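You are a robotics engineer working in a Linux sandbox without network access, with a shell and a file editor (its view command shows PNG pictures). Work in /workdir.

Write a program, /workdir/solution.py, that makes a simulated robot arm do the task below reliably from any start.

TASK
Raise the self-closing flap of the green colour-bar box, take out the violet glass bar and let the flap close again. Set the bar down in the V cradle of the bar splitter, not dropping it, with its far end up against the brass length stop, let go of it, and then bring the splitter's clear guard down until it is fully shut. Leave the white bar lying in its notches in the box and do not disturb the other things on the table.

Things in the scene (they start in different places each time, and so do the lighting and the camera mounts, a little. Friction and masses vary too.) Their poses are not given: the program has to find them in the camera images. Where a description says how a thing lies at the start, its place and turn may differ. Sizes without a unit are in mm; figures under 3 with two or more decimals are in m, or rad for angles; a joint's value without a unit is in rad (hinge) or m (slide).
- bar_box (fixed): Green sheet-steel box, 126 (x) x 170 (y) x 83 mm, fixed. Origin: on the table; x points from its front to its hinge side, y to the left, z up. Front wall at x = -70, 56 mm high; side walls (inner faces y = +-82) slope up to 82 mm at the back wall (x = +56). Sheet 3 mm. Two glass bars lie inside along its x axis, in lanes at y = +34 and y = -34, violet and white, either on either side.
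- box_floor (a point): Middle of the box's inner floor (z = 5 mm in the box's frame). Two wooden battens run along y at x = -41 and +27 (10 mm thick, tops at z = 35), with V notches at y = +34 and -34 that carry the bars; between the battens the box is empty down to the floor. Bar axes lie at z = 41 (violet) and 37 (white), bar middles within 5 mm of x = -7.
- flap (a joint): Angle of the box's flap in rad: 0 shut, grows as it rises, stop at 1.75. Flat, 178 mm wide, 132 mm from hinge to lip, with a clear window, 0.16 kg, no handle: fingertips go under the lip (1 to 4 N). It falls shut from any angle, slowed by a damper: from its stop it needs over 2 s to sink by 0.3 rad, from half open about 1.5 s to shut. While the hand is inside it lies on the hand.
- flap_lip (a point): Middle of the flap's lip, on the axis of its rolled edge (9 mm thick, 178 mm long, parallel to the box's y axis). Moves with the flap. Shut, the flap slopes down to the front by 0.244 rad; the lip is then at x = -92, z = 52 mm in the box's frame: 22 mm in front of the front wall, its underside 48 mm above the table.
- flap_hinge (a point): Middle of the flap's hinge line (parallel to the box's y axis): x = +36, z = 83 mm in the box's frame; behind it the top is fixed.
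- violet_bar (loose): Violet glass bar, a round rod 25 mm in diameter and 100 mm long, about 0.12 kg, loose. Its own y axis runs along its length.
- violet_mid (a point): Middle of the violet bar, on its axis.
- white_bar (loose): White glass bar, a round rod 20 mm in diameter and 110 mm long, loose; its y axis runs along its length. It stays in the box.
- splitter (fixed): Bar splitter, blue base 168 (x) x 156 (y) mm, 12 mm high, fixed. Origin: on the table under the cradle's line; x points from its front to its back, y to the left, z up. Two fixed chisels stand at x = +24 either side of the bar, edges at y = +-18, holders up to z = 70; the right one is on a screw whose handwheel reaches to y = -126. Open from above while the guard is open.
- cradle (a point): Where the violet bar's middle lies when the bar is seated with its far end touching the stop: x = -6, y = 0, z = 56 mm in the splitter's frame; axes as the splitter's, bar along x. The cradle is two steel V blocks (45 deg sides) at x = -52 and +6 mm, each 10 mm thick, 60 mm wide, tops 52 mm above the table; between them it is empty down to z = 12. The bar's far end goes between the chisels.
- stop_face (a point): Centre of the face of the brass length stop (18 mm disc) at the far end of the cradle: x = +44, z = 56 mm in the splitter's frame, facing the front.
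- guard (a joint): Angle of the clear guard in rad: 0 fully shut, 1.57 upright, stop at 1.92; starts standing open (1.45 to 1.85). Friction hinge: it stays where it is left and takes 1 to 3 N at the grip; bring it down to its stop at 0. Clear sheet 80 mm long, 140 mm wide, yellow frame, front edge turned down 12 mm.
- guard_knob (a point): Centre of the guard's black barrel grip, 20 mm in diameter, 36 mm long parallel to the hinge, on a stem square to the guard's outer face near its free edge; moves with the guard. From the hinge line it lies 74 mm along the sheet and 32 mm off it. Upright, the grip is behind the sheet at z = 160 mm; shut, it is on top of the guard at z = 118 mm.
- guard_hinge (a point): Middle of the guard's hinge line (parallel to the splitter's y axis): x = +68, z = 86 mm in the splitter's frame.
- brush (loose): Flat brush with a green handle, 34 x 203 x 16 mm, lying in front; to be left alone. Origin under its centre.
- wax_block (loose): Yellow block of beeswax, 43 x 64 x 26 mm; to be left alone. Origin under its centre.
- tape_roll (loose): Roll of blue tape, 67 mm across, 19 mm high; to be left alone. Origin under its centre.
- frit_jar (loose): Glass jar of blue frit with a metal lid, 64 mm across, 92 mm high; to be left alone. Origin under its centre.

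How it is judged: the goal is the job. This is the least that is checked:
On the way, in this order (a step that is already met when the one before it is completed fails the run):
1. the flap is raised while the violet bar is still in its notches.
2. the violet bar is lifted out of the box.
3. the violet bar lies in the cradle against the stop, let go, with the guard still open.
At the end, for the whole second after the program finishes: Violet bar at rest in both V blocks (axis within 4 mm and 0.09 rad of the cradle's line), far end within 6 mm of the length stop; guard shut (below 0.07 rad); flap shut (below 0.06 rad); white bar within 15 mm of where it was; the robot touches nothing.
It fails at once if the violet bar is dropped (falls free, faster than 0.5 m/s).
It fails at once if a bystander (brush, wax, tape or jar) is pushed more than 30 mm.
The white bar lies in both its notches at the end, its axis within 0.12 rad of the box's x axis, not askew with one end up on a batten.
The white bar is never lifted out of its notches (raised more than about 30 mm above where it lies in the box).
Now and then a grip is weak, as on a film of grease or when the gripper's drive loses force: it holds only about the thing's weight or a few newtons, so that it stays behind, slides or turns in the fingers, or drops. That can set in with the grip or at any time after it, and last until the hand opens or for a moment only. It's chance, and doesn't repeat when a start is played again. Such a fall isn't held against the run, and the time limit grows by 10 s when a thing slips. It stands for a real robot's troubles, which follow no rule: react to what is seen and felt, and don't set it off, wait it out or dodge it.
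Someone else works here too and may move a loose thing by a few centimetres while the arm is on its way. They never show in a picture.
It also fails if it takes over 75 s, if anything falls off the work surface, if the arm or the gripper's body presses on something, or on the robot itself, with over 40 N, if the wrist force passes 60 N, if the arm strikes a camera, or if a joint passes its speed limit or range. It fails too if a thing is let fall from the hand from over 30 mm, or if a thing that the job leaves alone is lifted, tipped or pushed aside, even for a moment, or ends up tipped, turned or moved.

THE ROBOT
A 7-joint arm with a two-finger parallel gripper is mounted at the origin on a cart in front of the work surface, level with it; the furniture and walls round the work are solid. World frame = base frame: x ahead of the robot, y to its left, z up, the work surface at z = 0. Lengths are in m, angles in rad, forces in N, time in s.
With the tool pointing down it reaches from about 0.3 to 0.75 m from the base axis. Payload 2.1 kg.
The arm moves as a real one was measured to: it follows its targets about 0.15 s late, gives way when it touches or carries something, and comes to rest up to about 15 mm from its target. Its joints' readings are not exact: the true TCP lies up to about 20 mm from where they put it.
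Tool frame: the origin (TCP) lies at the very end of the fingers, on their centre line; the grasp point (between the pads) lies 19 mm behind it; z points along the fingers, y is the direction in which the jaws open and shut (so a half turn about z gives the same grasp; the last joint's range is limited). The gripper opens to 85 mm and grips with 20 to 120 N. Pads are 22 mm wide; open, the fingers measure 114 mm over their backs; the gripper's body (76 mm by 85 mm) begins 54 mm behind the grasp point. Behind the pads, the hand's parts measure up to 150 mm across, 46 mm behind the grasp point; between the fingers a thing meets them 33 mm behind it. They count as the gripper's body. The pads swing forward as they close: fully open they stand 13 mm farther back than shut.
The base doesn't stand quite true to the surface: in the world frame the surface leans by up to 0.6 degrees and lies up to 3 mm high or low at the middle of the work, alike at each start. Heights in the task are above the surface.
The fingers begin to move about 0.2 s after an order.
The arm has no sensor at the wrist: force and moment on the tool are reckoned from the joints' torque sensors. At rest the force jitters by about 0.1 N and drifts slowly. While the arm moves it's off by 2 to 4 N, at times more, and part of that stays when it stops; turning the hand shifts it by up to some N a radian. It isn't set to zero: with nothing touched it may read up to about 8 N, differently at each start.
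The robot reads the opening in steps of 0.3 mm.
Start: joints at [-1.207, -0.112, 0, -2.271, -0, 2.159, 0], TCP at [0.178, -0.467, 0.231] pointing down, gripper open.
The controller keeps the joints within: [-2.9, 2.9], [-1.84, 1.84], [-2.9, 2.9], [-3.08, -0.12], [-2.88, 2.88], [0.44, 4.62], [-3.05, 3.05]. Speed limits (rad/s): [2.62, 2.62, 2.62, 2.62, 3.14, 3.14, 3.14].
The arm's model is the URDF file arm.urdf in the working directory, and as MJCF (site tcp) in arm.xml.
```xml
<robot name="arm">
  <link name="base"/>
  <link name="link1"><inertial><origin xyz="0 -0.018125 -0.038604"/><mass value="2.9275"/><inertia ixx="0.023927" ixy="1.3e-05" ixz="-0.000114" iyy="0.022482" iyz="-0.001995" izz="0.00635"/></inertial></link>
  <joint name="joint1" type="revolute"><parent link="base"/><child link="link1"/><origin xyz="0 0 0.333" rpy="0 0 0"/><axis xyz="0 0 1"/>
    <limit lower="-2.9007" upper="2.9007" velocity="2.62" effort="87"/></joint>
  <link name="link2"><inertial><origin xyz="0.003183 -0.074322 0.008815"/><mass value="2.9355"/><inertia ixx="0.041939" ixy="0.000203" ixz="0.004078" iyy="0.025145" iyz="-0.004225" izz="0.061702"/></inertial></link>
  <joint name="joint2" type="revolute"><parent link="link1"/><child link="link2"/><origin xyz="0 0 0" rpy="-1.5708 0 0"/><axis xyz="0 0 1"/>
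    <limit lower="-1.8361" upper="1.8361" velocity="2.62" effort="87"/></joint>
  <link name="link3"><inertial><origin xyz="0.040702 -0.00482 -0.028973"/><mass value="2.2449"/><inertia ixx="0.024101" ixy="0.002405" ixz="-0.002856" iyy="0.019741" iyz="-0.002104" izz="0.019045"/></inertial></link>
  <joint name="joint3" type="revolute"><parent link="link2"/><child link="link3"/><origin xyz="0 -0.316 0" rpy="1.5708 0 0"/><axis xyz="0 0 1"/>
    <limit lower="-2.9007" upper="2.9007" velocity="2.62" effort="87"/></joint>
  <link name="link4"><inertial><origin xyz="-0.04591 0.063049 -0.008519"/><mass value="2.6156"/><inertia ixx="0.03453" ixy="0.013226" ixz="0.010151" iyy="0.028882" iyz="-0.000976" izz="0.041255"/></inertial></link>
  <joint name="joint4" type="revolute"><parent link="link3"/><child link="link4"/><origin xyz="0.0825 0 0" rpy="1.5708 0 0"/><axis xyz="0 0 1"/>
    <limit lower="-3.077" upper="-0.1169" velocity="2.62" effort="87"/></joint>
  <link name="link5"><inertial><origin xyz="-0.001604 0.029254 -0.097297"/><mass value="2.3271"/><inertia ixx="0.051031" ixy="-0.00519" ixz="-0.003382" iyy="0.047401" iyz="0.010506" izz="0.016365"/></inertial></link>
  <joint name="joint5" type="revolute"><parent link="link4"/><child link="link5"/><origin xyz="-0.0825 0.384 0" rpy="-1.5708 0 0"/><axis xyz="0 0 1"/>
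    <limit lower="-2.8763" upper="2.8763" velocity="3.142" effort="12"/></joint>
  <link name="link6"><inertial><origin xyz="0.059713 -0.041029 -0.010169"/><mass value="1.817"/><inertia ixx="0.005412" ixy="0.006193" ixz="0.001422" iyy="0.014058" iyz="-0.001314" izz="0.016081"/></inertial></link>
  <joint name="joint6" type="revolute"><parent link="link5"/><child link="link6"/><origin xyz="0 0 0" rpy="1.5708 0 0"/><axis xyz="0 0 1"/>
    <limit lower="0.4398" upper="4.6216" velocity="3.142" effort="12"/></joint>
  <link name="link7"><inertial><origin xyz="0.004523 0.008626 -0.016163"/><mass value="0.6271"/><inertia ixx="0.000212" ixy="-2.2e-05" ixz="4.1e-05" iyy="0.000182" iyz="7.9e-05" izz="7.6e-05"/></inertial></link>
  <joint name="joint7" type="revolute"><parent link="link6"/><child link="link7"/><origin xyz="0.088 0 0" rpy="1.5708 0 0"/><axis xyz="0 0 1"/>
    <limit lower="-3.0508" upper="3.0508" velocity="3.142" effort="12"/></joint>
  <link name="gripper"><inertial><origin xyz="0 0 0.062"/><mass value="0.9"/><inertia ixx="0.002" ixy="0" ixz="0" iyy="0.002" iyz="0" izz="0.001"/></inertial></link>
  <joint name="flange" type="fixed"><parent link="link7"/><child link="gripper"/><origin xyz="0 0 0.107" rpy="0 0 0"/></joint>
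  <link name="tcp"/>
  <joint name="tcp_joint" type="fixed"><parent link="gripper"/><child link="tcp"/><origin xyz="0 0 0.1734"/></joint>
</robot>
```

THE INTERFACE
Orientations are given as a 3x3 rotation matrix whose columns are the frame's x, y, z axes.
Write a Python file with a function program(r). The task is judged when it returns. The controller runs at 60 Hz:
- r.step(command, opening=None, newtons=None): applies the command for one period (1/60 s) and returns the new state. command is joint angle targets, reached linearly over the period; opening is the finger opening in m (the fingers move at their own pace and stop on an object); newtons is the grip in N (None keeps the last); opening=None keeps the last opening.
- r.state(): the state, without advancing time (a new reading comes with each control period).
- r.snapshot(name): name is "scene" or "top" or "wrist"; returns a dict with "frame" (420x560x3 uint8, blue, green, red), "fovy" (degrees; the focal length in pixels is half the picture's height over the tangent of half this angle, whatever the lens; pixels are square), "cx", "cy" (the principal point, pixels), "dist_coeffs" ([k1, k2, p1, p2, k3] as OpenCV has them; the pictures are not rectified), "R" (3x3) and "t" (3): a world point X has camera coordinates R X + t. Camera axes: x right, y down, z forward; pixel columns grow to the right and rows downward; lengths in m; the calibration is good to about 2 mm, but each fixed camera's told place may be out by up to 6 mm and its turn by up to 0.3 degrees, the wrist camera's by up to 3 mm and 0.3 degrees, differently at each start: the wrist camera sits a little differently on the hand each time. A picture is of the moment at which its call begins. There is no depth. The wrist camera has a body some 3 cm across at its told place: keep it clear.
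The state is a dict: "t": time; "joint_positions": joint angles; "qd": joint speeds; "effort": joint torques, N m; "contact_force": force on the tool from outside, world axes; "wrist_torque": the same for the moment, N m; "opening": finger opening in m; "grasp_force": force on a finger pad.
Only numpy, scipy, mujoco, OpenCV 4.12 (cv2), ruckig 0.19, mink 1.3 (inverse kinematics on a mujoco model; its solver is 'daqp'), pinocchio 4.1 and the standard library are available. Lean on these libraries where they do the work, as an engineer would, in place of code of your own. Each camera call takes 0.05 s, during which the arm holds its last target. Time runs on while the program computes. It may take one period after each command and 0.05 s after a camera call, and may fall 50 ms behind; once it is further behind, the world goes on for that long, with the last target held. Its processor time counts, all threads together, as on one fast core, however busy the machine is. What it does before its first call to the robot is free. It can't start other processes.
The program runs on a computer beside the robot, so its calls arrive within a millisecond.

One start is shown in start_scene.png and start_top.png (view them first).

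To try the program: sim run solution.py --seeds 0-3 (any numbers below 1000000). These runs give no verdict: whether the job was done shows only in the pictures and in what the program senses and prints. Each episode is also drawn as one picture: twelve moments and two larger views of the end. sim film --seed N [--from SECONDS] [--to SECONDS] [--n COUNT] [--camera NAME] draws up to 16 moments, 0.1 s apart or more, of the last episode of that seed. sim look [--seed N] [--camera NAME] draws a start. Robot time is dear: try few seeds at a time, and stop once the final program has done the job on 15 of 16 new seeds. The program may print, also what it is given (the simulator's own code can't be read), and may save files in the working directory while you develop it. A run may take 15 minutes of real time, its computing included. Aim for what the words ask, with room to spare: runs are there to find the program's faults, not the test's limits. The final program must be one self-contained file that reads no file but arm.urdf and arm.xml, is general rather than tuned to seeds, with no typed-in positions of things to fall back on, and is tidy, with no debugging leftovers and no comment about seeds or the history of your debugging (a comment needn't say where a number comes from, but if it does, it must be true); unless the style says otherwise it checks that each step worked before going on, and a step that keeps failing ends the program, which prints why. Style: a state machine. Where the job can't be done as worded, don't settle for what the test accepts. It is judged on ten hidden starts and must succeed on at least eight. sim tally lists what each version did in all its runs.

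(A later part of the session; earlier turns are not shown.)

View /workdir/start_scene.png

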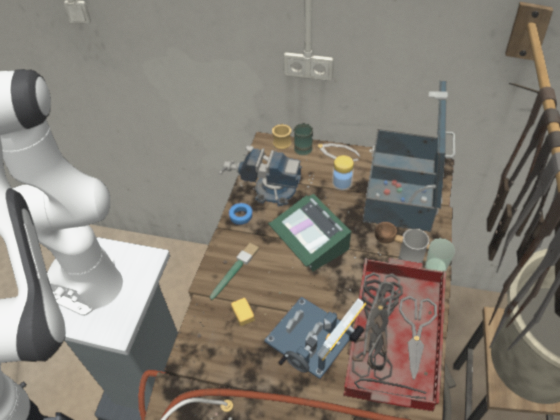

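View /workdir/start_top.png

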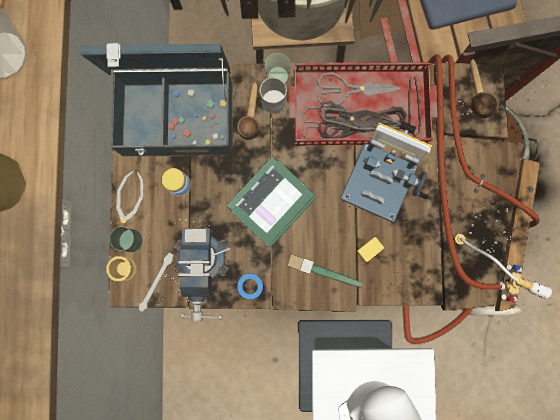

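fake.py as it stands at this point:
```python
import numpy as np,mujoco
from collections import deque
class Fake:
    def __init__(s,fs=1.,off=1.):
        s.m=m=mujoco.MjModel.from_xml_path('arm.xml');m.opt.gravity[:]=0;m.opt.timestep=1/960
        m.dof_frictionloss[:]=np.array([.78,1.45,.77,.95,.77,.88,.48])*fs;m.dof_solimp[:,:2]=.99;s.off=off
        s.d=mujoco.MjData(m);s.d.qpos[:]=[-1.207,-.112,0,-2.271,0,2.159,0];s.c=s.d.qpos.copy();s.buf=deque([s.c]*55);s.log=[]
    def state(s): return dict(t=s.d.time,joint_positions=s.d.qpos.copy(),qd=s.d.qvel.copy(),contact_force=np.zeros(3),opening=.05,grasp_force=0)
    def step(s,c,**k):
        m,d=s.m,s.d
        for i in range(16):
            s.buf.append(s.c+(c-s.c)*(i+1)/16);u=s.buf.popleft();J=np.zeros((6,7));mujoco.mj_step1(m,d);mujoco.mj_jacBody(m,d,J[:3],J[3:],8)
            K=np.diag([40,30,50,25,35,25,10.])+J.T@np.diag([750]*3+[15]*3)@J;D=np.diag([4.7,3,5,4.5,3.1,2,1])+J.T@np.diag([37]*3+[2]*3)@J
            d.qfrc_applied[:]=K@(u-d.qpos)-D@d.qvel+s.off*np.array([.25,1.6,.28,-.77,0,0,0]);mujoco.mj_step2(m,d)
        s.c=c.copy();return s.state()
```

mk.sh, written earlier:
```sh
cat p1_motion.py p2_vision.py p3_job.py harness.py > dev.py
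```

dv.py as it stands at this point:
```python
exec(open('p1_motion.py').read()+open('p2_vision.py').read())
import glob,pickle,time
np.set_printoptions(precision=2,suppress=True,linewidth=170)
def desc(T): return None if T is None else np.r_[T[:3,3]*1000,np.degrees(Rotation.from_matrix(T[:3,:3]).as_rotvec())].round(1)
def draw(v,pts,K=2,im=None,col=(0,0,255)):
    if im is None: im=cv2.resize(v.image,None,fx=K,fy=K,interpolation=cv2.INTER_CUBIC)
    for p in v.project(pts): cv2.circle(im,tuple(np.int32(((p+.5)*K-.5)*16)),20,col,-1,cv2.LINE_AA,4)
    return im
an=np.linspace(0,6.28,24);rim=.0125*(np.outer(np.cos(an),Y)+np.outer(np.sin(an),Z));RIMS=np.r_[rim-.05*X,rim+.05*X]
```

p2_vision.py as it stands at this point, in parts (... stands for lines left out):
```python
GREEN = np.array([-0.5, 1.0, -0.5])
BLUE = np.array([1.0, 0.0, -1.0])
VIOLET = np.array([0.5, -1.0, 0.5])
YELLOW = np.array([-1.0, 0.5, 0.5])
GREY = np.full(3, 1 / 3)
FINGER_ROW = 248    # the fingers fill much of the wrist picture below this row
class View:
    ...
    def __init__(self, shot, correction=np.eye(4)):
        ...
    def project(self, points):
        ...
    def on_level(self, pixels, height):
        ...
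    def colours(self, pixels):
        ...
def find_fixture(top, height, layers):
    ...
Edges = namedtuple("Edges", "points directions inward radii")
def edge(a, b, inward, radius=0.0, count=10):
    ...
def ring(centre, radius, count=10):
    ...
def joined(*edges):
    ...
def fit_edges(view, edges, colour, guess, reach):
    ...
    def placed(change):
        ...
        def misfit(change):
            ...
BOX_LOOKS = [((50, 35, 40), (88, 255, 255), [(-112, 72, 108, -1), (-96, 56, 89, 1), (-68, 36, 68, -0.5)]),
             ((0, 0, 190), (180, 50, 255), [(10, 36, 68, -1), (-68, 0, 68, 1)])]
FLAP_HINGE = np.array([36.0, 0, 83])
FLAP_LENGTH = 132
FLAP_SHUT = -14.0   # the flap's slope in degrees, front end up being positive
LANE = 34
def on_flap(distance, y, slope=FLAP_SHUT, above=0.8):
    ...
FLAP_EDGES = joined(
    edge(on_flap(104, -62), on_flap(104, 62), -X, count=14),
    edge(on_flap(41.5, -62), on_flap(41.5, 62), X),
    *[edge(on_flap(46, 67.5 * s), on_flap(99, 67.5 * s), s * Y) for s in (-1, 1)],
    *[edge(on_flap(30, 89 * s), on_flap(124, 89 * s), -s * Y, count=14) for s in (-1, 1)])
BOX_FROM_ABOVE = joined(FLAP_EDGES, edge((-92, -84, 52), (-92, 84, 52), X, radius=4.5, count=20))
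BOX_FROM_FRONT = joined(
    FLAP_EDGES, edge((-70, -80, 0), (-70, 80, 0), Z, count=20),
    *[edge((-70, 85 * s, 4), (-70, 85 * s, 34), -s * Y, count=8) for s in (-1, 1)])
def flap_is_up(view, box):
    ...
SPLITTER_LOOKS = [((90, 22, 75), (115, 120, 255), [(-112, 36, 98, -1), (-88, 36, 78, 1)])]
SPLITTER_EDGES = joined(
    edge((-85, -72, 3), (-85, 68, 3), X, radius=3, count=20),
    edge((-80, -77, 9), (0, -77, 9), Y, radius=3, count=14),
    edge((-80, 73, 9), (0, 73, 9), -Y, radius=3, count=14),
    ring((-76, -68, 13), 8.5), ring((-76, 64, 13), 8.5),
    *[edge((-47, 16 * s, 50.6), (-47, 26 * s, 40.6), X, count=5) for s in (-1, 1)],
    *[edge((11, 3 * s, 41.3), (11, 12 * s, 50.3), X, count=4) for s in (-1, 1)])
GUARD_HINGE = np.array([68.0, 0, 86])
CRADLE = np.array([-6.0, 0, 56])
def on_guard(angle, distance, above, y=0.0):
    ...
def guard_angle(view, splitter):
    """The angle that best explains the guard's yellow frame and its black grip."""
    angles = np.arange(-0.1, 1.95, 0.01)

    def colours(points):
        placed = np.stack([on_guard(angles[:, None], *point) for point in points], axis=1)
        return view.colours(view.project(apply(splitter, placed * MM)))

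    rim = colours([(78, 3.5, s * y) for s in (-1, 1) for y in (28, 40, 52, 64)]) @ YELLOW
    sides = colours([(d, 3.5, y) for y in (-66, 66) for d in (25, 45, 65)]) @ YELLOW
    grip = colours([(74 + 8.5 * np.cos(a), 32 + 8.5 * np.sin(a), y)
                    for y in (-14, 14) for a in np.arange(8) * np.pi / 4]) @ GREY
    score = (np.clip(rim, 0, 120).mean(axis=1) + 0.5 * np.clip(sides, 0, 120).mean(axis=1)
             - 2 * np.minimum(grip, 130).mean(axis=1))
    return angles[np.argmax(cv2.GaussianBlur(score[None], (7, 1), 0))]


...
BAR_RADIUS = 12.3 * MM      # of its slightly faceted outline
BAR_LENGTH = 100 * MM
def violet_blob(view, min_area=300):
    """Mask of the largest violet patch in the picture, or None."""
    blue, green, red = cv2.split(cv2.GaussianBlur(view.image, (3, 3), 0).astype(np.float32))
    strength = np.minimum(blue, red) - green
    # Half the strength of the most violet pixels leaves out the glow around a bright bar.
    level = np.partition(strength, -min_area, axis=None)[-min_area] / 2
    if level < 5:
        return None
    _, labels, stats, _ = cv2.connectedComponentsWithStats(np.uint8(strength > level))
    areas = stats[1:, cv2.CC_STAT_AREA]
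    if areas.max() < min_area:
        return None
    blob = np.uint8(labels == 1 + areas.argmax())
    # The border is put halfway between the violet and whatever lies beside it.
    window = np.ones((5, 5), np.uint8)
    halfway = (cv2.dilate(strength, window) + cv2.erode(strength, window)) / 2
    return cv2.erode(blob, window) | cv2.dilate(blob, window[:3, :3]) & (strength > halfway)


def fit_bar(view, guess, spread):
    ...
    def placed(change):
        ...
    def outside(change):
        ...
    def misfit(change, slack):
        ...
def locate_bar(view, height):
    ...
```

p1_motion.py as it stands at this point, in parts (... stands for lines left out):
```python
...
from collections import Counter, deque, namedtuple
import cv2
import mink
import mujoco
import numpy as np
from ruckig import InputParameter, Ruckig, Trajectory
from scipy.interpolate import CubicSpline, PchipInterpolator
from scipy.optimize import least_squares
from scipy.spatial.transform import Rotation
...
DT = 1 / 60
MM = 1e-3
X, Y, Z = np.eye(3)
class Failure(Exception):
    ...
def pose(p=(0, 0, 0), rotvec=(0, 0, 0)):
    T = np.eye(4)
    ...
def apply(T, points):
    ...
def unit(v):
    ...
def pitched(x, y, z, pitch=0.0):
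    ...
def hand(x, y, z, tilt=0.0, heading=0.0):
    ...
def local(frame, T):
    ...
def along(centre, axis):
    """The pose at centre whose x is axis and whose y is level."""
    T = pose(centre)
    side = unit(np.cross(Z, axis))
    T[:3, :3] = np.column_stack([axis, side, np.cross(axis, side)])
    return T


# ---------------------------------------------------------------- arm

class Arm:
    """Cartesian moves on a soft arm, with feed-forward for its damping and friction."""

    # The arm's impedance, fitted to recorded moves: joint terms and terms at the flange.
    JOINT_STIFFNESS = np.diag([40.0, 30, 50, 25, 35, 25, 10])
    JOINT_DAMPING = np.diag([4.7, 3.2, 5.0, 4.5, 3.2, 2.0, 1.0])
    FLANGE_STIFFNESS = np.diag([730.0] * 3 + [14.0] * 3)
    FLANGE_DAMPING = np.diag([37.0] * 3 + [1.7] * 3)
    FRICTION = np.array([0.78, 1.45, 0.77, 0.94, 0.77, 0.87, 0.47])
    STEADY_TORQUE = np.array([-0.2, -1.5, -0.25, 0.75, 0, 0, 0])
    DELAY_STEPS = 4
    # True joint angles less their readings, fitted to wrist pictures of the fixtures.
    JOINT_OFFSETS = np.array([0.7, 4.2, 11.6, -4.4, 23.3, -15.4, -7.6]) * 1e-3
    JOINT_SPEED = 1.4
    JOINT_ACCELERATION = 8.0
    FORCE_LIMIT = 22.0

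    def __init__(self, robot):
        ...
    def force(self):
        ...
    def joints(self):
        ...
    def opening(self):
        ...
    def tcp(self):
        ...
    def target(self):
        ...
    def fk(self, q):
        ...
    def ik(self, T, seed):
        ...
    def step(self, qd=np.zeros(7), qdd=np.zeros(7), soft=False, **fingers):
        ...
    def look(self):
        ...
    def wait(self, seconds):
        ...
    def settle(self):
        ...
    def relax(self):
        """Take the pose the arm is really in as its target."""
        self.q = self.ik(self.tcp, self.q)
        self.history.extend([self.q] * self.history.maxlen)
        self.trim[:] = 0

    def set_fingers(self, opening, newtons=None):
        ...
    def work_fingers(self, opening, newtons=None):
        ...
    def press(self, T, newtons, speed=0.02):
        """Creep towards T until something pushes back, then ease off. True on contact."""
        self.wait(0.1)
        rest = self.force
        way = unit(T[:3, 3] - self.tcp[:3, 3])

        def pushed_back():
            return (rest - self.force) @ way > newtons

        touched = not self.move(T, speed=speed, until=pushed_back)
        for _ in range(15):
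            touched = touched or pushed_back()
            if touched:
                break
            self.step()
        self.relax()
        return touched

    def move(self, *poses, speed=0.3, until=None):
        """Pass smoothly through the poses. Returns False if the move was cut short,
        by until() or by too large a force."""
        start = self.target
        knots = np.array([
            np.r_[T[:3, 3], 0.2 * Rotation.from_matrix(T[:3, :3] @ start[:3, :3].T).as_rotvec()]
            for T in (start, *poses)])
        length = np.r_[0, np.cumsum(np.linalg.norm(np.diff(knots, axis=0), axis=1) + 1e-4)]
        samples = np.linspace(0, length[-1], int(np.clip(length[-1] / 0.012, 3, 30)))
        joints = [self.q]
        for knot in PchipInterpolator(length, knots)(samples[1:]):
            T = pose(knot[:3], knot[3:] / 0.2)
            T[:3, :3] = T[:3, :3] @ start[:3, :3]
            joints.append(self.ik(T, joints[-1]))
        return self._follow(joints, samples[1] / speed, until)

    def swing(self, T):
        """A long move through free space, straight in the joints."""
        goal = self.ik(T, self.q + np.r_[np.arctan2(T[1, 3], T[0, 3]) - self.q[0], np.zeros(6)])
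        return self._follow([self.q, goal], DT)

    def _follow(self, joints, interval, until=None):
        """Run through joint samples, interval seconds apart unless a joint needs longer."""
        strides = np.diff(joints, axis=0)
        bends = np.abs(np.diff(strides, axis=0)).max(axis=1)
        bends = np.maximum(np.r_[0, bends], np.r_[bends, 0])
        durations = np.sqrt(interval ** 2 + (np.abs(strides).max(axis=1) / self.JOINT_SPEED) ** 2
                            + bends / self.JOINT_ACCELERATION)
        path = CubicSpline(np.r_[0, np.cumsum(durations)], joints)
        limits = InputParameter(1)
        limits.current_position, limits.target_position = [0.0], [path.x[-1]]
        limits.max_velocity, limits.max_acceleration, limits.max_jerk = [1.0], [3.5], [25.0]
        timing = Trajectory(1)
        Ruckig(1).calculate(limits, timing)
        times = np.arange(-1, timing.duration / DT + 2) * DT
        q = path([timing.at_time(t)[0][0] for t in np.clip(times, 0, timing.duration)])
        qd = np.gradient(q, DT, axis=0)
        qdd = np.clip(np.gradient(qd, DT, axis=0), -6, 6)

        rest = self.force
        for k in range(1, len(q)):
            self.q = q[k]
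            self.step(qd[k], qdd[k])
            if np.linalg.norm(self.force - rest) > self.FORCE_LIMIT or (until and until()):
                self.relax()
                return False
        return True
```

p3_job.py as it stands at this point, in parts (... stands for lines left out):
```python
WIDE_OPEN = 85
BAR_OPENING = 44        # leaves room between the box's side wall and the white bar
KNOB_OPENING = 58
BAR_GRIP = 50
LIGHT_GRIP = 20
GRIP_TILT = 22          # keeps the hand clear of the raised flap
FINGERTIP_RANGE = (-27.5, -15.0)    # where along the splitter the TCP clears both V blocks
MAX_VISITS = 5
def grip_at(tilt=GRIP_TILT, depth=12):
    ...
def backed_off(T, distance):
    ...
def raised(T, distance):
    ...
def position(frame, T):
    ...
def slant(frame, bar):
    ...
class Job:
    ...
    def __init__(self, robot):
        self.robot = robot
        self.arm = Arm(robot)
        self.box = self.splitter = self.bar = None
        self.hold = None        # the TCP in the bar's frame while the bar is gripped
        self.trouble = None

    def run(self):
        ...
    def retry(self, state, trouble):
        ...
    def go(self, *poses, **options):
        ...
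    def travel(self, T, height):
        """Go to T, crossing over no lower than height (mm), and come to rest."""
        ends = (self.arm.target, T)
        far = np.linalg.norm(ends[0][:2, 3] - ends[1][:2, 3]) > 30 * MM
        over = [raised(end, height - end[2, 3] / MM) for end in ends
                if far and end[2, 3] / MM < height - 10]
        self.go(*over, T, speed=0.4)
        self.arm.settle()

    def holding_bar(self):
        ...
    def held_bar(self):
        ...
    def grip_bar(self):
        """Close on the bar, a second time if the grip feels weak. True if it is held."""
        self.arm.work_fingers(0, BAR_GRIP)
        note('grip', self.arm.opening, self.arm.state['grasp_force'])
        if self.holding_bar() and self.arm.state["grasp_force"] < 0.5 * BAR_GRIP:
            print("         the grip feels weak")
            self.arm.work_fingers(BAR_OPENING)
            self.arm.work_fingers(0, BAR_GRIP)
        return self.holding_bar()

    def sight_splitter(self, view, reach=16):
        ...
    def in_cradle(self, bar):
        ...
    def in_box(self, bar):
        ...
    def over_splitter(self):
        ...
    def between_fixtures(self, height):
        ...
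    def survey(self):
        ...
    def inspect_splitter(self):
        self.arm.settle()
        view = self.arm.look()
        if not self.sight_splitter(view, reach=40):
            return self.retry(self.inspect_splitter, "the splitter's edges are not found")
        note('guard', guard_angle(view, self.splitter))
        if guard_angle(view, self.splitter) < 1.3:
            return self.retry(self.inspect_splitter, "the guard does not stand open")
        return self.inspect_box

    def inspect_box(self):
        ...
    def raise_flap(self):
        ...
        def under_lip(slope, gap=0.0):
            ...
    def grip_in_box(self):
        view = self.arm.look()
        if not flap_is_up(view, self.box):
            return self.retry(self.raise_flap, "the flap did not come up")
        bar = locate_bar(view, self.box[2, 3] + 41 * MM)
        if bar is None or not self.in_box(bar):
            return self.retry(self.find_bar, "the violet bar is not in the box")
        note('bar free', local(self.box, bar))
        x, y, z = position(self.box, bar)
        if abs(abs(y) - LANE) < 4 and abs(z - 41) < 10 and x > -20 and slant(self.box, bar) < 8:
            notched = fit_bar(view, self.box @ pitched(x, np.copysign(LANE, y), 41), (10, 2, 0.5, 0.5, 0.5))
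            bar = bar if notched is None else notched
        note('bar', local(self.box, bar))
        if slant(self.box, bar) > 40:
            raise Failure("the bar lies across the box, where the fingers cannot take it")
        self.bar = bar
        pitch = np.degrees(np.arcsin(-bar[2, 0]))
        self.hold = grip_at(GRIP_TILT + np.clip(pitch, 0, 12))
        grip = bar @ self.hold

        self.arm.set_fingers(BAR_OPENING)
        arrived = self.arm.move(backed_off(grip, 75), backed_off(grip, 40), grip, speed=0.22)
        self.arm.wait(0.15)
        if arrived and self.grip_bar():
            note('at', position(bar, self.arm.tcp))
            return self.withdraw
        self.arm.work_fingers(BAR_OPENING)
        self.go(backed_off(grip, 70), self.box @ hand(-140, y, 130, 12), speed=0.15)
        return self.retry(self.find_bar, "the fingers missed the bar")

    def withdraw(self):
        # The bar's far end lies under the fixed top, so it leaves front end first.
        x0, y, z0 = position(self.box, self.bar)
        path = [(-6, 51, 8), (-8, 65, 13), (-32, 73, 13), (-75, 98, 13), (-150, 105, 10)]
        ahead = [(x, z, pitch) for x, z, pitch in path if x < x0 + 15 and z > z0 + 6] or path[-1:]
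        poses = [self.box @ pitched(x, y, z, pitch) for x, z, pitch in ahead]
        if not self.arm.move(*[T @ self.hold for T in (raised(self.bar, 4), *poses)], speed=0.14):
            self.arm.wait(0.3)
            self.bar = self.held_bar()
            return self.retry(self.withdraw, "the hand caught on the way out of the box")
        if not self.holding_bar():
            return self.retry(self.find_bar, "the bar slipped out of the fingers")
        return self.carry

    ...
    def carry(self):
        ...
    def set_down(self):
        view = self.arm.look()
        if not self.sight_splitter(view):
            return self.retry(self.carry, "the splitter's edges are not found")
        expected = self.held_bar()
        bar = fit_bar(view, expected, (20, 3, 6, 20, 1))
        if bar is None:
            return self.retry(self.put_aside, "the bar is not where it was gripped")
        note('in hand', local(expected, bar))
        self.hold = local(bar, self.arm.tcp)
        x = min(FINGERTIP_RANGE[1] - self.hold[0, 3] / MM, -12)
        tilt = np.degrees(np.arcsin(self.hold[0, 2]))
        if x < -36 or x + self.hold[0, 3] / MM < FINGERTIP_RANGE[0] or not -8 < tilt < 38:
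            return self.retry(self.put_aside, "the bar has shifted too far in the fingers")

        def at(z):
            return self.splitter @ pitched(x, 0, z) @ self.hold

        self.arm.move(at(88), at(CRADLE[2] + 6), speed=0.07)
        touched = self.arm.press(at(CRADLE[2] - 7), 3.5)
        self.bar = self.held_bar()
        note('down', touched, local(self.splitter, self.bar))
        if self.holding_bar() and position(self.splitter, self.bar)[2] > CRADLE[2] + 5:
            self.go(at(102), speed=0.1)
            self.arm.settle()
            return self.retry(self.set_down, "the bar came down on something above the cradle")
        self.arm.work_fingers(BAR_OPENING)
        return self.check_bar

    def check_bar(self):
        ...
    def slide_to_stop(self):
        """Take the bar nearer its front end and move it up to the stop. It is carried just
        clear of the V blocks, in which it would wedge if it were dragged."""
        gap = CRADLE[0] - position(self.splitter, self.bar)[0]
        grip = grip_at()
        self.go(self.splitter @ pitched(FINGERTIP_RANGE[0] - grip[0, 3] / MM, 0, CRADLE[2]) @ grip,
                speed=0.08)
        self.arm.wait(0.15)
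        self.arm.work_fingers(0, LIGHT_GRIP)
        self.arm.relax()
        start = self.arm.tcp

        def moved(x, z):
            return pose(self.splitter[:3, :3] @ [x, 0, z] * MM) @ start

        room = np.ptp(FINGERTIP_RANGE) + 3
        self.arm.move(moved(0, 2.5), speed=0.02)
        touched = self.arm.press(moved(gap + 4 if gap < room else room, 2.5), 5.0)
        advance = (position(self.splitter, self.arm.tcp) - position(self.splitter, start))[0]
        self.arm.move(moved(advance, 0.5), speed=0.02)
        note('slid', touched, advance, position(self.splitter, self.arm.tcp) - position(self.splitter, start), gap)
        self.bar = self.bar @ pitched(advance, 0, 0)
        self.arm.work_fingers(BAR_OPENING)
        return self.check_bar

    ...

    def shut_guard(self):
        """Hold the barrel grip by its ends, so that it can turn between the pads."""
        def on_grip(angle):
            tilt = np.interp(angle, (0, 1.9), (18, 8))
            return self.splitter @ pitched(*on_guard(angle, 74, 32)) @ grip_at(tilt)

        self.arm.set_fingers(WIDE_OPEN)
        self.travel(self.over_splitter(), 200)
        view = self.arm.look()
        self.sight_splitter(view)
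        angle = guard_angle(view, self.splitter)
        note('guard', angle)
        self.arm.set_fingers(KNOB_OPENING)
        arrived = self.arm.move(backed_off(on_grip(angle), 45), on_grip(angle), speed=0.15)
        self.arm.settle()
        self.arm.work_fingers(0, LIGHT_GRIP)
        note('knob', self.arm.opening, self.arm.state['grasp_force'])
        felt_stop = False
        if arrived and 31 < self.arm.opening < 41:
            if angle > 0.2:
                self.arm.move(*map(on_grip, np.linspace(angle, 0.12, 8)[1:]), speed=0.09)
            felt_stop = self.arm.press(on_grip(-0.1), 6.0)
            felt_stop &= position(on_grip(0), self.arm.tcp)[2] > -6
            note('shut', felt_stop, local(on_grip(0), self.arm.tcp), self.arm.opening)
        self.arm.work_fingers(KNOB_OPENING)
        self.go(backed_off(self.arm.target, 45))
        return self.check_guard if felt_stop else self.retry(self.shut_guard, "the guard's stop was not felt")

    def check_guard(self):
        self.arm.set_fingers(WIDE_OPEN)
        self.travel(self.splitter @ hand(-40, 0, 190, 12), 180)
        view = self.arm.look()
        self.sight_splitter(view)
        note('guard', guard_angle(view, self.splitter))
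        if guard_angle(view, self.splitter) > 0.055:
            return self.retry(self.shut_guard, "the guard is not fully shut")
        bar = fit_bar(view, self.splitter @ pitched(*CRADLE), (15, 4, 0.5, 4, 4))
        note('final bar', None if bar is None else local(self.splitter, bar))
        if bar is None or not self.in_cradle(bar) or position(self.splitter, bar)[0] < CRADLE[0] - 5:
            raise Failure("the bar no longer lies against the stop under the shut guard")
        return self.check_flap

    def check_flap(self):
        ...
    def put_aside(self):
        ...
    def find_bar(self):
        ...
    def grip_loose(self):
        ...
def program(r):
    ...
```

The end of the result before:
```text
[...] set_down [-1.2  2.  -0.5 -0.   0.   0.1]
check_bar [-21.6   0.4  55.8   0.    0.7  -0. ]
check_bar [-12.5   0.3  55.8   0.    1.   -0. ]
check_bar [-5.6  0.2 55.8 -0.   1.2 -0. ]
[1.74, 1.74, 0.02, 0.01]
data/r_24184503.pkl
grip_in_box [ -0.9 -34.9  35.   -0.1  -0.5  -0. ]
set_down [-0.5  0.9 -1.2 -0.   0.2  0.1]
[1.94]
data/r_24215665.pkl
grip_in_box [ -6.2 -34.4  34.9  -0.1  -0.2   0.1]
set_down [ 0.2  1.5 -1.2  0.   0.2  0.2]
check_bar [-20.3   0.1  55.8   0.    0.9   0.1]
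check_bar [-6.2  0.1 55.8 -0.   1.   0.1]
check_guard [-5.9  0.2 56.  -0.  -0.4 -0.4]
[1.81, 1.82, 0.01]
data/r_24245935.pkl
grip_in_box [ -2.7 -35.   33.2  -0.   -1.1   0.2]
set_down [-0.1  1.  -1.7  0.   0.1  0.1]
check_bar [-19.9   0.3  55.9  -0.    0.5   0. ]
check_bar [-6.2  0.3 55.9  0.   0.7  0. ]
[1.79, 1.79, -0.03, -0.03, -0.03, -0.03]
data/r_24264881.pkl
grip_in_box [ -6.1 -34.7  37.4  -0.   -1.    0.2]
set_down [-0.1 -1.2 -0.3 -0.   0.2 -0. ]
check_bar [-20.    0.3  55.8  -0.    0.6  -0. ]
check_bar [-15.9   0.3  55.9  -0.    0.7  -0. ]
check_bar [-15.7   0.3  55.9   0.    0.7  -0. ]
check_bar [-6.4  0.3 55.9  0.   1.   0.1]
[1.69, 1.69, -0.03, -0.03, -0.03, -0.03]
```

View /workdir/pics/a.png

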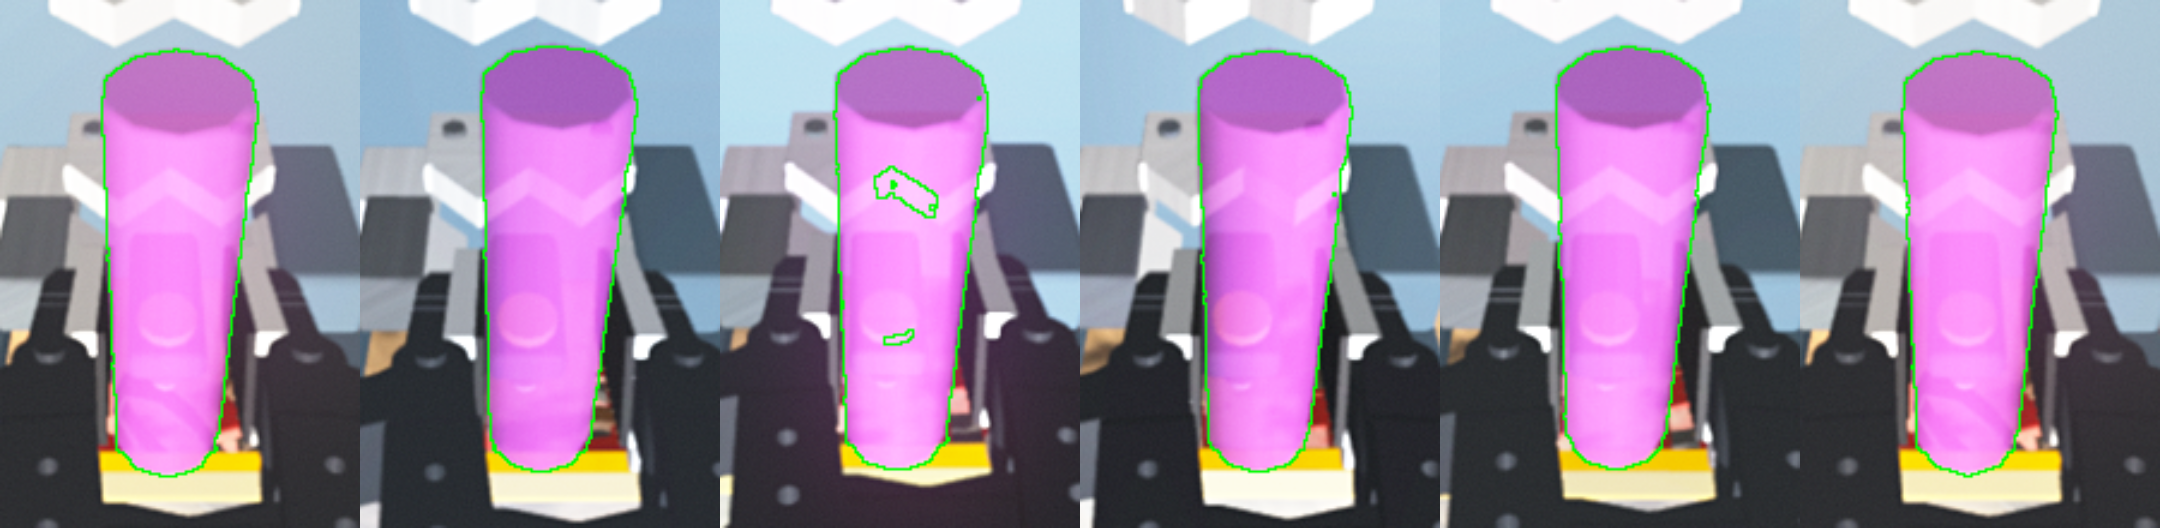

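```bash
cd /workdir; cat > t2.py <<'E'
from dv import *
from fake import Fake
a=Arm(Fake());ims=[]
def V(s):
    q=s['state']['joint_positions'];return View(s['shot'],a.fk(q)@np.linalg.inv(a.fk(q+a.JOINT_OFFSETS)))
for f,gs in (('data/r_24184503.pkl',(1.8,1.85,1.94)),('data/r_24245935.pkl',(1.79,)),('data/r_24215665.pkl',(1.81,)),('data/r_24264881.pkl',(1.69,))):
    s=pickle.load(open(f,'rb'))['shots'][1];v=V(s);S=fit_edges(v,SPLITTER_EDGES,BLUE,s['splitter'],40);print(desc(S))
    for g in gs:
        ims.append(draw(v,apply(S,np.array([on_guard(g,78,3.5,y) for y in (-70,-35,0,35,70)]+[on_guard(g,0,0,y) for y in (-66,-35,0,35,66)]+[on_guard(g,74+10*np.cos(t),32+10*np.sin(t),y) for y in (-18,18) for t in an])*MM),K=4)[760:1280,760:1600])
cv2.imwrite('pics/a.png',np.vstack([np.hstack(ims[i:i+2]) for i in (0,2,4)]))
E
python3 t2.py
```

View /workdir/pics/a.png

```text
[556.6  -3.4   1.6   0.1   0.8 -14.5]
[549.1  25.2   4.    0.3   1.3 -24.5]
[531.    5.4   3.2   0.1   1.2 -14.8]
[594.  -45.2   4.1   0.2   0.6 -26.5]
```

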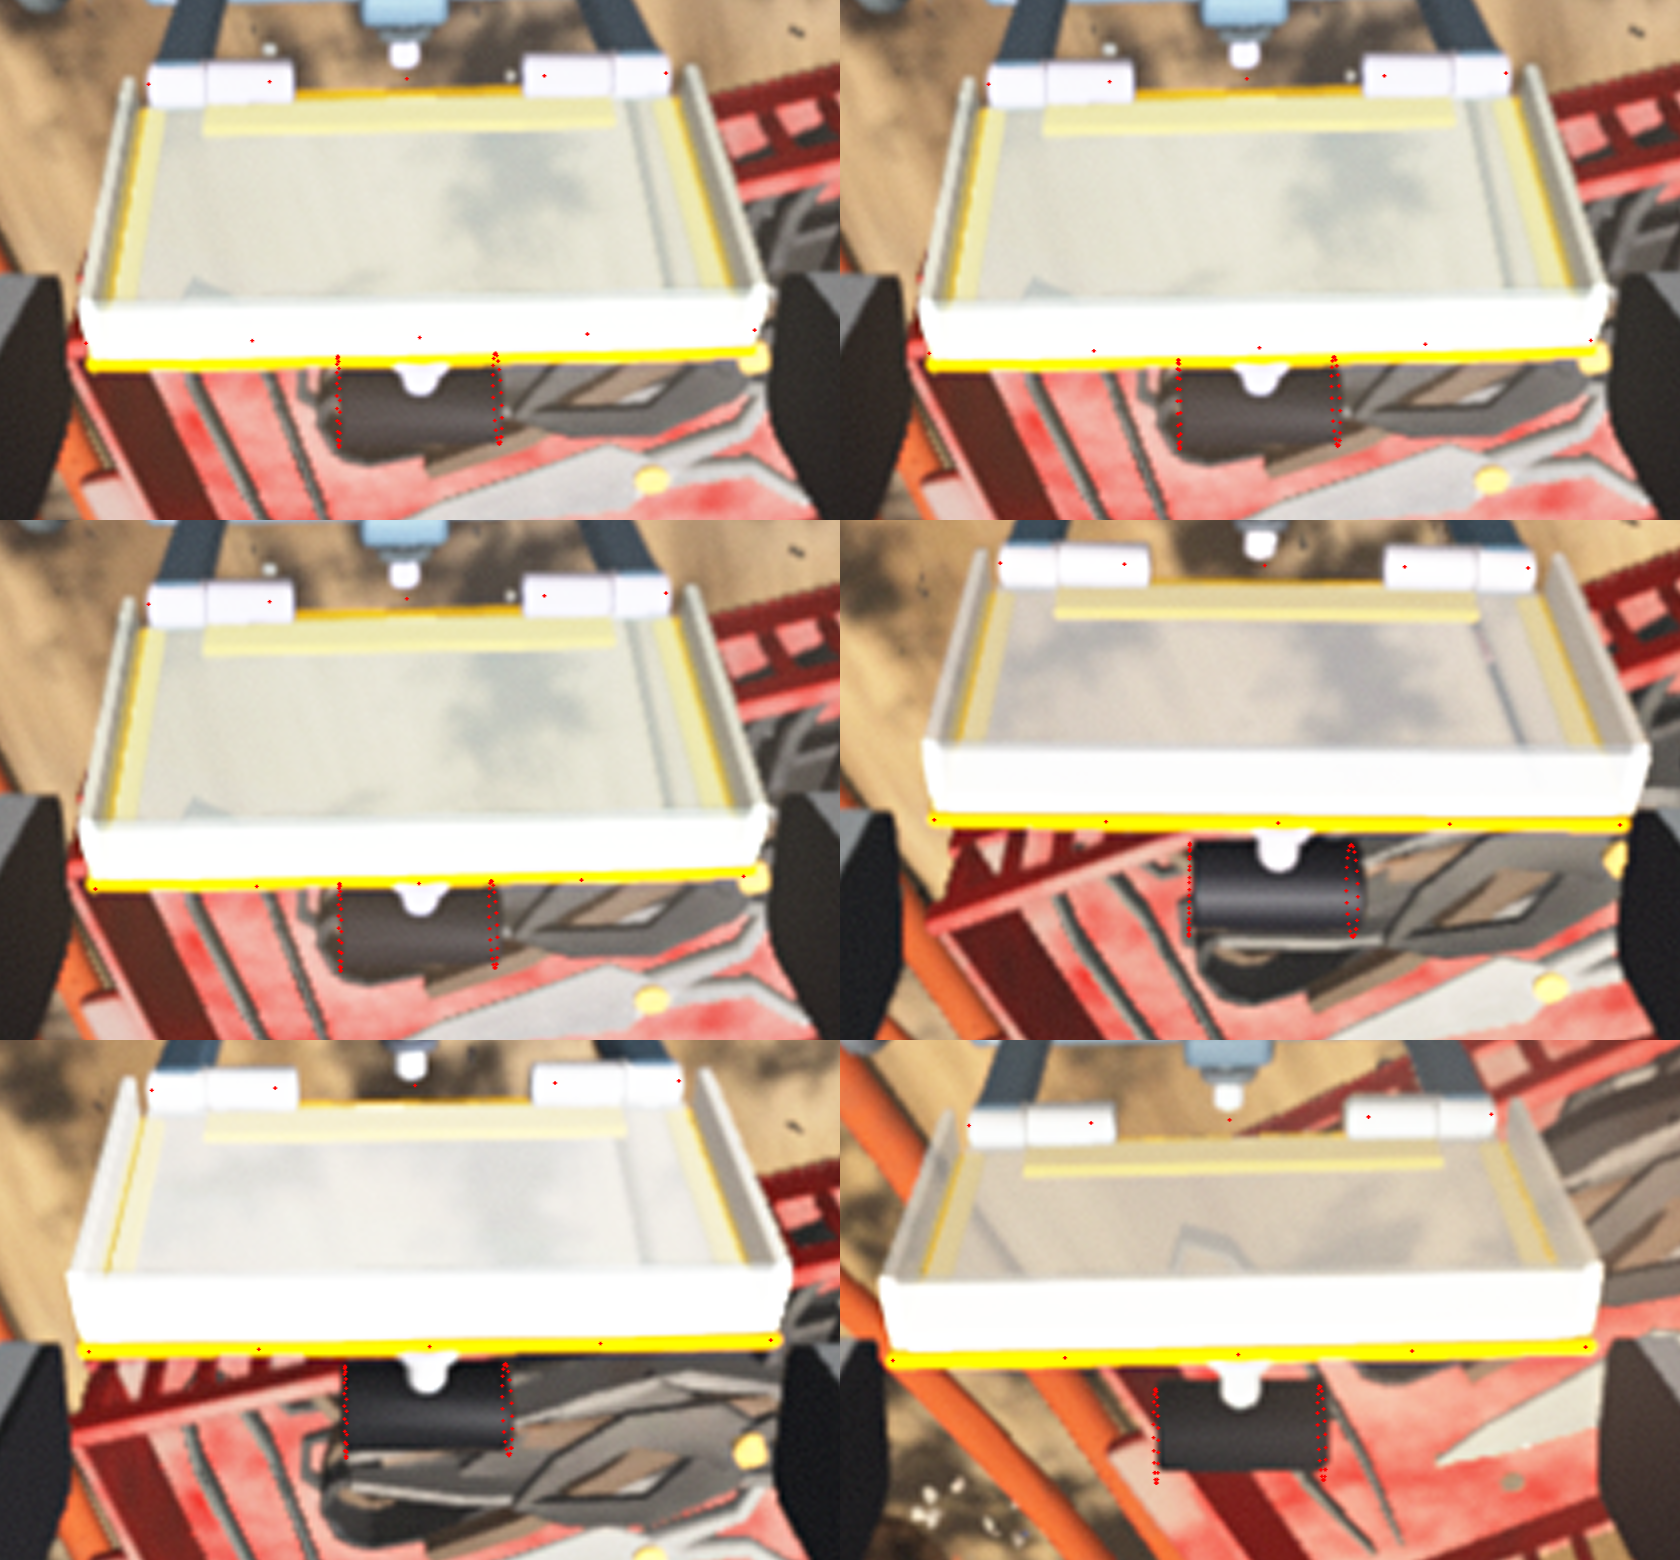

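```bash
cd /workdir; python3 - <<'E'
s=open('p2_vision.py').read()
s=s.replace("(78, 3.5, s * y)","(80, 4.3, s * y)").replace("(d, 3.5, y)","(d, 4.3, y)")
a=s.index("    # Half the strength");b=s.index("    # The border is put")
s=s[:a]+'''    # A level tied to the most violet pixels leaves out the glow around a bright bar.
    level = 0.42 * np.partition(strength, -min_area, axis=None)[-min_area]
    if level < 5:
        return None
    # Bright things seen through the glass cut pale bands across it.
    patches = cv2.morphologyEx(np.uint8(strength > level), cv2.MORPH_CLOSE, np.ones((13, 13)))
    _, labels, stats, _ = cv2.connectedComponentsWithStats(patches)
    areas = stats[1:, cv2.CC_STAT_AREA]
    if areas.max() < min_area:
        return None
    blob = np.uint8(labels == 1 + areas.argmax())
'''+s[b:]
open('p2_vision.py','w').write(s)

s=open('p1_motion.py').read()
s=s.replace("""        self.trim[:] = 0
""","""        self.trim[:] = 0
        self.wait(0.2)
""")
s=s.replace("""        touched = not self.move(T, speed=speed, until=pushed_back)
        for _ in range(15):
            touched = touched or pushed_back()
            if touched:
                break
            self.step()
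""","""        if not self.move(T, speed=speed, until=pushed_back):
            return True
        for _ in range(15):
            self.step()
            touched = pushed_back()
            if touched:
                break
""").replace("""        self.wait(0.1)
        rest = self.force
        way""","""        rest = self.force
        way""")
s=s.replace("speed=0.3, until=None):","speed=0.3, newtons=22.0, until=None):").replace("    FORCE_LIMIT = 22.0\n","")
s=s.replace("samples[1] / speed, until)","samples[1] / speed, newtons, until)").replace("interval, until=None):","interval, newtons=22.0, until=None):").replace("self.FORCE_LIMIT","newtons")
s=s.replace("by until() or by too large a force.","by until() or by a force of over newtons.")
open('p1_motion.py','w').write(s)

s=open('p3_job.py').read()
s=s.replace("path = [(-6, 51, 8), (-8, 65, 13),","path = [(-6, 57, 1), (-8, 66, 13),")
s=s.replace("abs(z - 41) < 10","abs(z - 41) < 14")
s=s.replace("""        self.arm.move(at(88), at(CRADLE[2] + 6), speed=0.07)
        touched = self.arm.press(at(CRADLE[2] - 7), 3.5)
""","""        touched = (not self.arm.move(at(88), at(CRADLE[2] + 5), speed=0.07, newtons=7)
                   or self.arm.press(at(CRADLE[2] - 7), 3.5))
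""")
s=s.replace("""        self.arm.work_fingers(0, LIGHT_GRIP)
        self.arm.relax()
        start = self.arm.tcp
""","""        self.arm.work_fingers(0, BAR_GRIP)
        self.arm.relax()
        start = self.arm.tcp
""")
s=s.replace("self.arm.move(moved(0, 2.5), speed=0.02)","self.arm.move(moved(0, 2.5))").replace("moved(advance, 0.5), speed=0.02)","moved(advance, 0.5))")
s=s.replace("self.arm.press(on_grip(-0.1), 6.0)","self.arm.press(on_grip(-0.15), 4.5)")
s=s.replace("felt_stop","self.felt_stop").replace("""        return self.check_guard if self.felt_stop else self.retry(self.shut_guard, "the guard's stop was not felt")""","        return self.check_guard")
s=s.replace("guard_angle(view, self.splitter) > 0.055:","guard_angle(view, self.splitter) > (0.055 if self.felt_stop else 0.025):")
s=s.replace("        self.trouble = None\n","        self.felt_stop = False  # whether the guard was felt to come onto its stop\n        self.trouble = None\n")
s=s.replace("        self.go(backed_off(self.arm.target, 45))\n        return self.check_guard","        self.go(backed_off(self.arm.target, 45), self.splitter @ hand(-10, 0, 200, 12))\n        return self.check_guard")
s=s.replace("""        self.arm.set_fingers(WIDE_OPEN)
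        self.travel(self.splitter @ hand(-40, 0, 190, 12), 180)
        view""","""        self.arm.settle()
        view""").replace("self.splitter @ hand(-10, 0, 200, 12))","self.splitter @ hand(-30, 0, 205, 12))")
open('p3_job.py','w').write(s)
E
python3 t.py | grep -v check_bar; sh mk.sh; sim run dev.py --seeds 3-6
```

```text
data/r_24019917.pkl
grip_in_box [ -6.  -34.6  38.7  -0.1  -0.1   0. ]
set_down [-1.1 -1.2  0.7  0.   0.2 -0. ]
[1.65]
data/r_24032567.pkl
grip_in_box [ -5.8 -34.8  37.7  -0.1  -1.    0.1]
set_down [-1.2  2.  -0.5 -0.   0.1  0.1]
[1.7, 1.71, 0.04, 0.03]
data/r_24184503.pkl
grip_in_box [ -1.8 -34.8  36.   -0.1  -0.9   0. ]
set_down [-0.6  0.9 -1.1 -0.   0.1  0.1]
[1.87]
data/r_24215665.pkl
grip_in_box [ -7.5 -34.2  37.   -0.1  -0.1   0.2]
set_down [ 0.   1.5 -1.   0.   0.3  0.2]
check_guard [-6.3  0.2 56.  -0.  -0.3 -0.5]
[1.77, 1.78, 0.03]
data/r_24245935.pkl
grip_in_box [ -4.2 -34.7  35.3  -0.   -1.6   0.3]
set_down [-0.1  1.  -1.7  0.   0.   0.1]
[1.75, 1.76, -0.03, -0.03, -0.03, -0.03]
data/r_24264881.pkl
grip_in_box [ -6.3 -34.6  37.9  -0.   -0.5   0. ]
set_down [-0.2 -1.2 -0.2 -0.   0.2 -0. ]
[1.65, 1.65, -0.02, -0.03, -0.03, -0.03]
seed 3: ran (44.81 s, 0.36 s of it while the program computed)
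  peaks (forces smoothed over 0.04 s; joint_speed as a share of its limit): {'wrist_N': 16.49, 'joint_speed': 0.57}
  printed:
      0.0 s  survey
      2.5 s  inspect_splitter
                guard 1.75
      2.7 s  inspect_box
      4.9 s  raise_flap
                near [-1.4  0.3  0.5  0.1 -0.1 -0.3]
     13.9 s  grip_in_box
                bar free [ -4.2 -34.7  35.3  -0.   -1.6   0.3]
                bar [ -5.5 -34.1  40.9   0.    0.    0. ]
                grip 23.21 48.9
                at [  5.19  -0.63 -11.8 ]
     16.5 s  withdraw
     18.9 s  carry
     22.7 s  set_down
                in hand [-0.2  1.  -1.7  0.   0.1  0.1]
                down True [-19.9   0.7  55.7   0.3  -0.   -0.1]
     25.3 s  check_bar
                seated [-19.8   0.3  55.9  -0.    0.5   0. ]
     25.3 s  slide_to_stop
                slid True 14.02 [13.58  0.15  0.27] 13.79
     29.8 s  check_bar
                seated [-6.1  0.2 55.9  0.   0.7  0. ]
     32.5 s  shut_guard
                guard 1.76
                knob 35.49 21.92
                shut True [-6.   0.4  3.4  0.2 -0.2  0. ] 35.49
     41.1 s  check_guard
                guard 0.03
                final bar [-5.9  0.5 56.   0.  -0.3 -0.1]
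     41.2 s  check_flap
                box [ 0.09  0.01 -0.11]
    done 43.4333
    data/r_24443068.pkl
seed 4: ran (40.29 s, 0.28 s of it while the program computed)
  peaks (forces smoothed over 0.04 s; joint_speed as a share of its limit): {'wrist_N': 14.84, 'joint_speed': 0.53}
  printed:
      0.0 s  survey
      2.5 s  inspect_splitter
                guard 1.87
      2.6 s  inspect_box
      4.7 s  raise_flap
                near [ 0.7 -0.8  1.3  0.1 -0.  -0.3]
     11.4 s  grip_in_box
                bar free [ -1.9 -34.8  36.5  -0.1  -0.3   0.1]
                bar [ -3.  -34.3  40.9   0.    0.    0. ]
                grip 23.48 48.8
                at [  5.42  -0.65 -11.98]
     13.7 s  withdraw
     16.1 s  carry
     19.0 s  set_down
                in hand [-0.8  0.9 -1.  -0.   0.2  0.2]
                down True [-20.7   0.5  55.3   0.2  -0.   -0.1]
     21.6 s  check_bar
                seated [-20.8   0.3  55.8  -0.    0.7  -0. ]
     21.6 s  slide_to_stop
                slid True 15.06 [14.56 -0.02  0.09] 14.77
     26.1 s  check_bar
                seated [-6.   0.3 55.8  0.   0.7 -0. ]
     28.5 s  shut_guard
                guard 1.88
                knob 35.49 22.09
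                shut True [-4.2  0.3  2.3  0.1 -0.1 -0. ] 35.49
     36.7 s  check_guard
                guard 0.04
                final bar [-6.3  0.3 56.  -0.  -0.3 -0.2]
     36.9 s  check_flap
                box [ 0.19 -0.08  0.05]
    done 38.9917
    data/r_24436515.pkl
seed 5: ran (40.58 s, 0.33 s of it while the program computed)
  peaks (forces smoothed over 0.04 s; joint_speed as a share of its limit): {'wrist_N': 14.16, 'joint_speed': 0.53}
  printed:
      0.0 s  survey
      2.5 s  inspect_splitter
                guard 1.67
      2.7 s  inspect_box
      4.9 s  raise_flap
                near [ 1.1 -1.   1.3  0.1 -1.8 -0.7]
     11.7 s  grip_in_box
                bar free [-8.7 34.9 35.  -0.  -1.7 -0.2]
                bar [-10.   34.   40.9  -0.    0.    0. ]
                grip 23.21 48.92
                at [  5.76  -1.5  -11.52]
     14.1 s  withdraw
     16.5 s  carry
     19.5 s  set_down
                in hand [-0.8  1.6 -2.5 -0.   0.1  0.1]
                down True [-20.9   0.2  54.7   0.1   0.   -0.1]
     22.1 s  check_bar
                seated [-21.5   0.3  55.8   0.    1.    0.1]
     22.1 s  slide_to_stop
                slid False 15.03 [13.87  0.01 -0.09] 15.53
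     26.8 s  check_bar
                seated [-7.5  0.2 55.8 -0.   0.9 -0. ]
     28.9 s  shut_guard
                guard 1.67
                knob 35.49 22.42
                shut True [-6.8  1.4  5.3 -0.1 -0.2 -0.1] 35.49
     36.9 s  check_guard
                guard 0.03
                final bar [-7.3  0.4 56.   0.  -0.5 -0. ]
     37.0 s  check_flap
                box [0.11 0.03 0.04]
    done 39.2083
    data/r_24433357.pkl
seed 6: ran (47.63 s, 0.33 s of it while the program computed)
  peaks (forces smoothed over 0.04 s; joint_speed as a share of its limit): {'wrist_N': 17.85, 'joint_speed': 0.53}
  printed:
      0.0 s  survey
      2.5 s  inspect_splitter
                guard 1.56
      2.7 s  inspect_box
      5.0 s  raise_flap
                near [-2.1  0.2  0.1  0.1 -0.  -0.4]
     12.1 s  grip_in_box
                bar free [-2.1 34.5 35.7 -0.  -1.1 -0.2]
                bar [-3.3 33.6 40.9 -0.   0.   0. ]
                grip 23.21 48.98
                at [  5.76  -1.13 -11.52]
     14.5 s  withdraw
     16.9 s  carry
     20.1 s  set_down
                in hand [-0.9  1.9 -2.1  0.  -0.1  0.1]
                down True [-20.8   0.5  54.8   0.1  -0.   -0. ]
     22.7 s  check_bar
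                seated [-21.3   0.4  55.7   0.    0.6   0. ]
     22.7 s  slide_to_stop
                slid True 15.56 [14.85 -0.09 -0.01] 15.25
     27.1 s  check_bar
                seated [-6.3  0.3 55.8  0.   1.   0. ]
     29.2 s  shut_guard
                guard 1.56
                knob 35.49 23.75
                shut False [-7.7  1.4  4.3 -0.  -0.3 -0.1] 35.49
     37.6 s  check_guard
                guard 0.03
             the guard is not fully shut
     37.8 s  shut_guard
                guard -0.01
                knob 35.49 21.39
                shut True [-1.1  1.3  1.6 -0.1 -0.  -0. ] 35.49
     43.9 s  check_guard
                guard 0.03
                final bar [-6.6  0.5 56.   0.  -0.3 -0.2]
     44.0 s  check_flap
                box [ 0.21 -0.08  0.1 ]
    done 46.2667
    data/r_24453329.pkl
seed 3 drawn, picture: /workdir/pics/film_21_3.png
seed 4 drawn, picture: /workdir/pics/film_21_4.png
seed 5 drawn, picture: /workdir/pics/film_21_5.png
seed 6 drawn, picture: /workdir/pics/film_21_6.png
4 run
```

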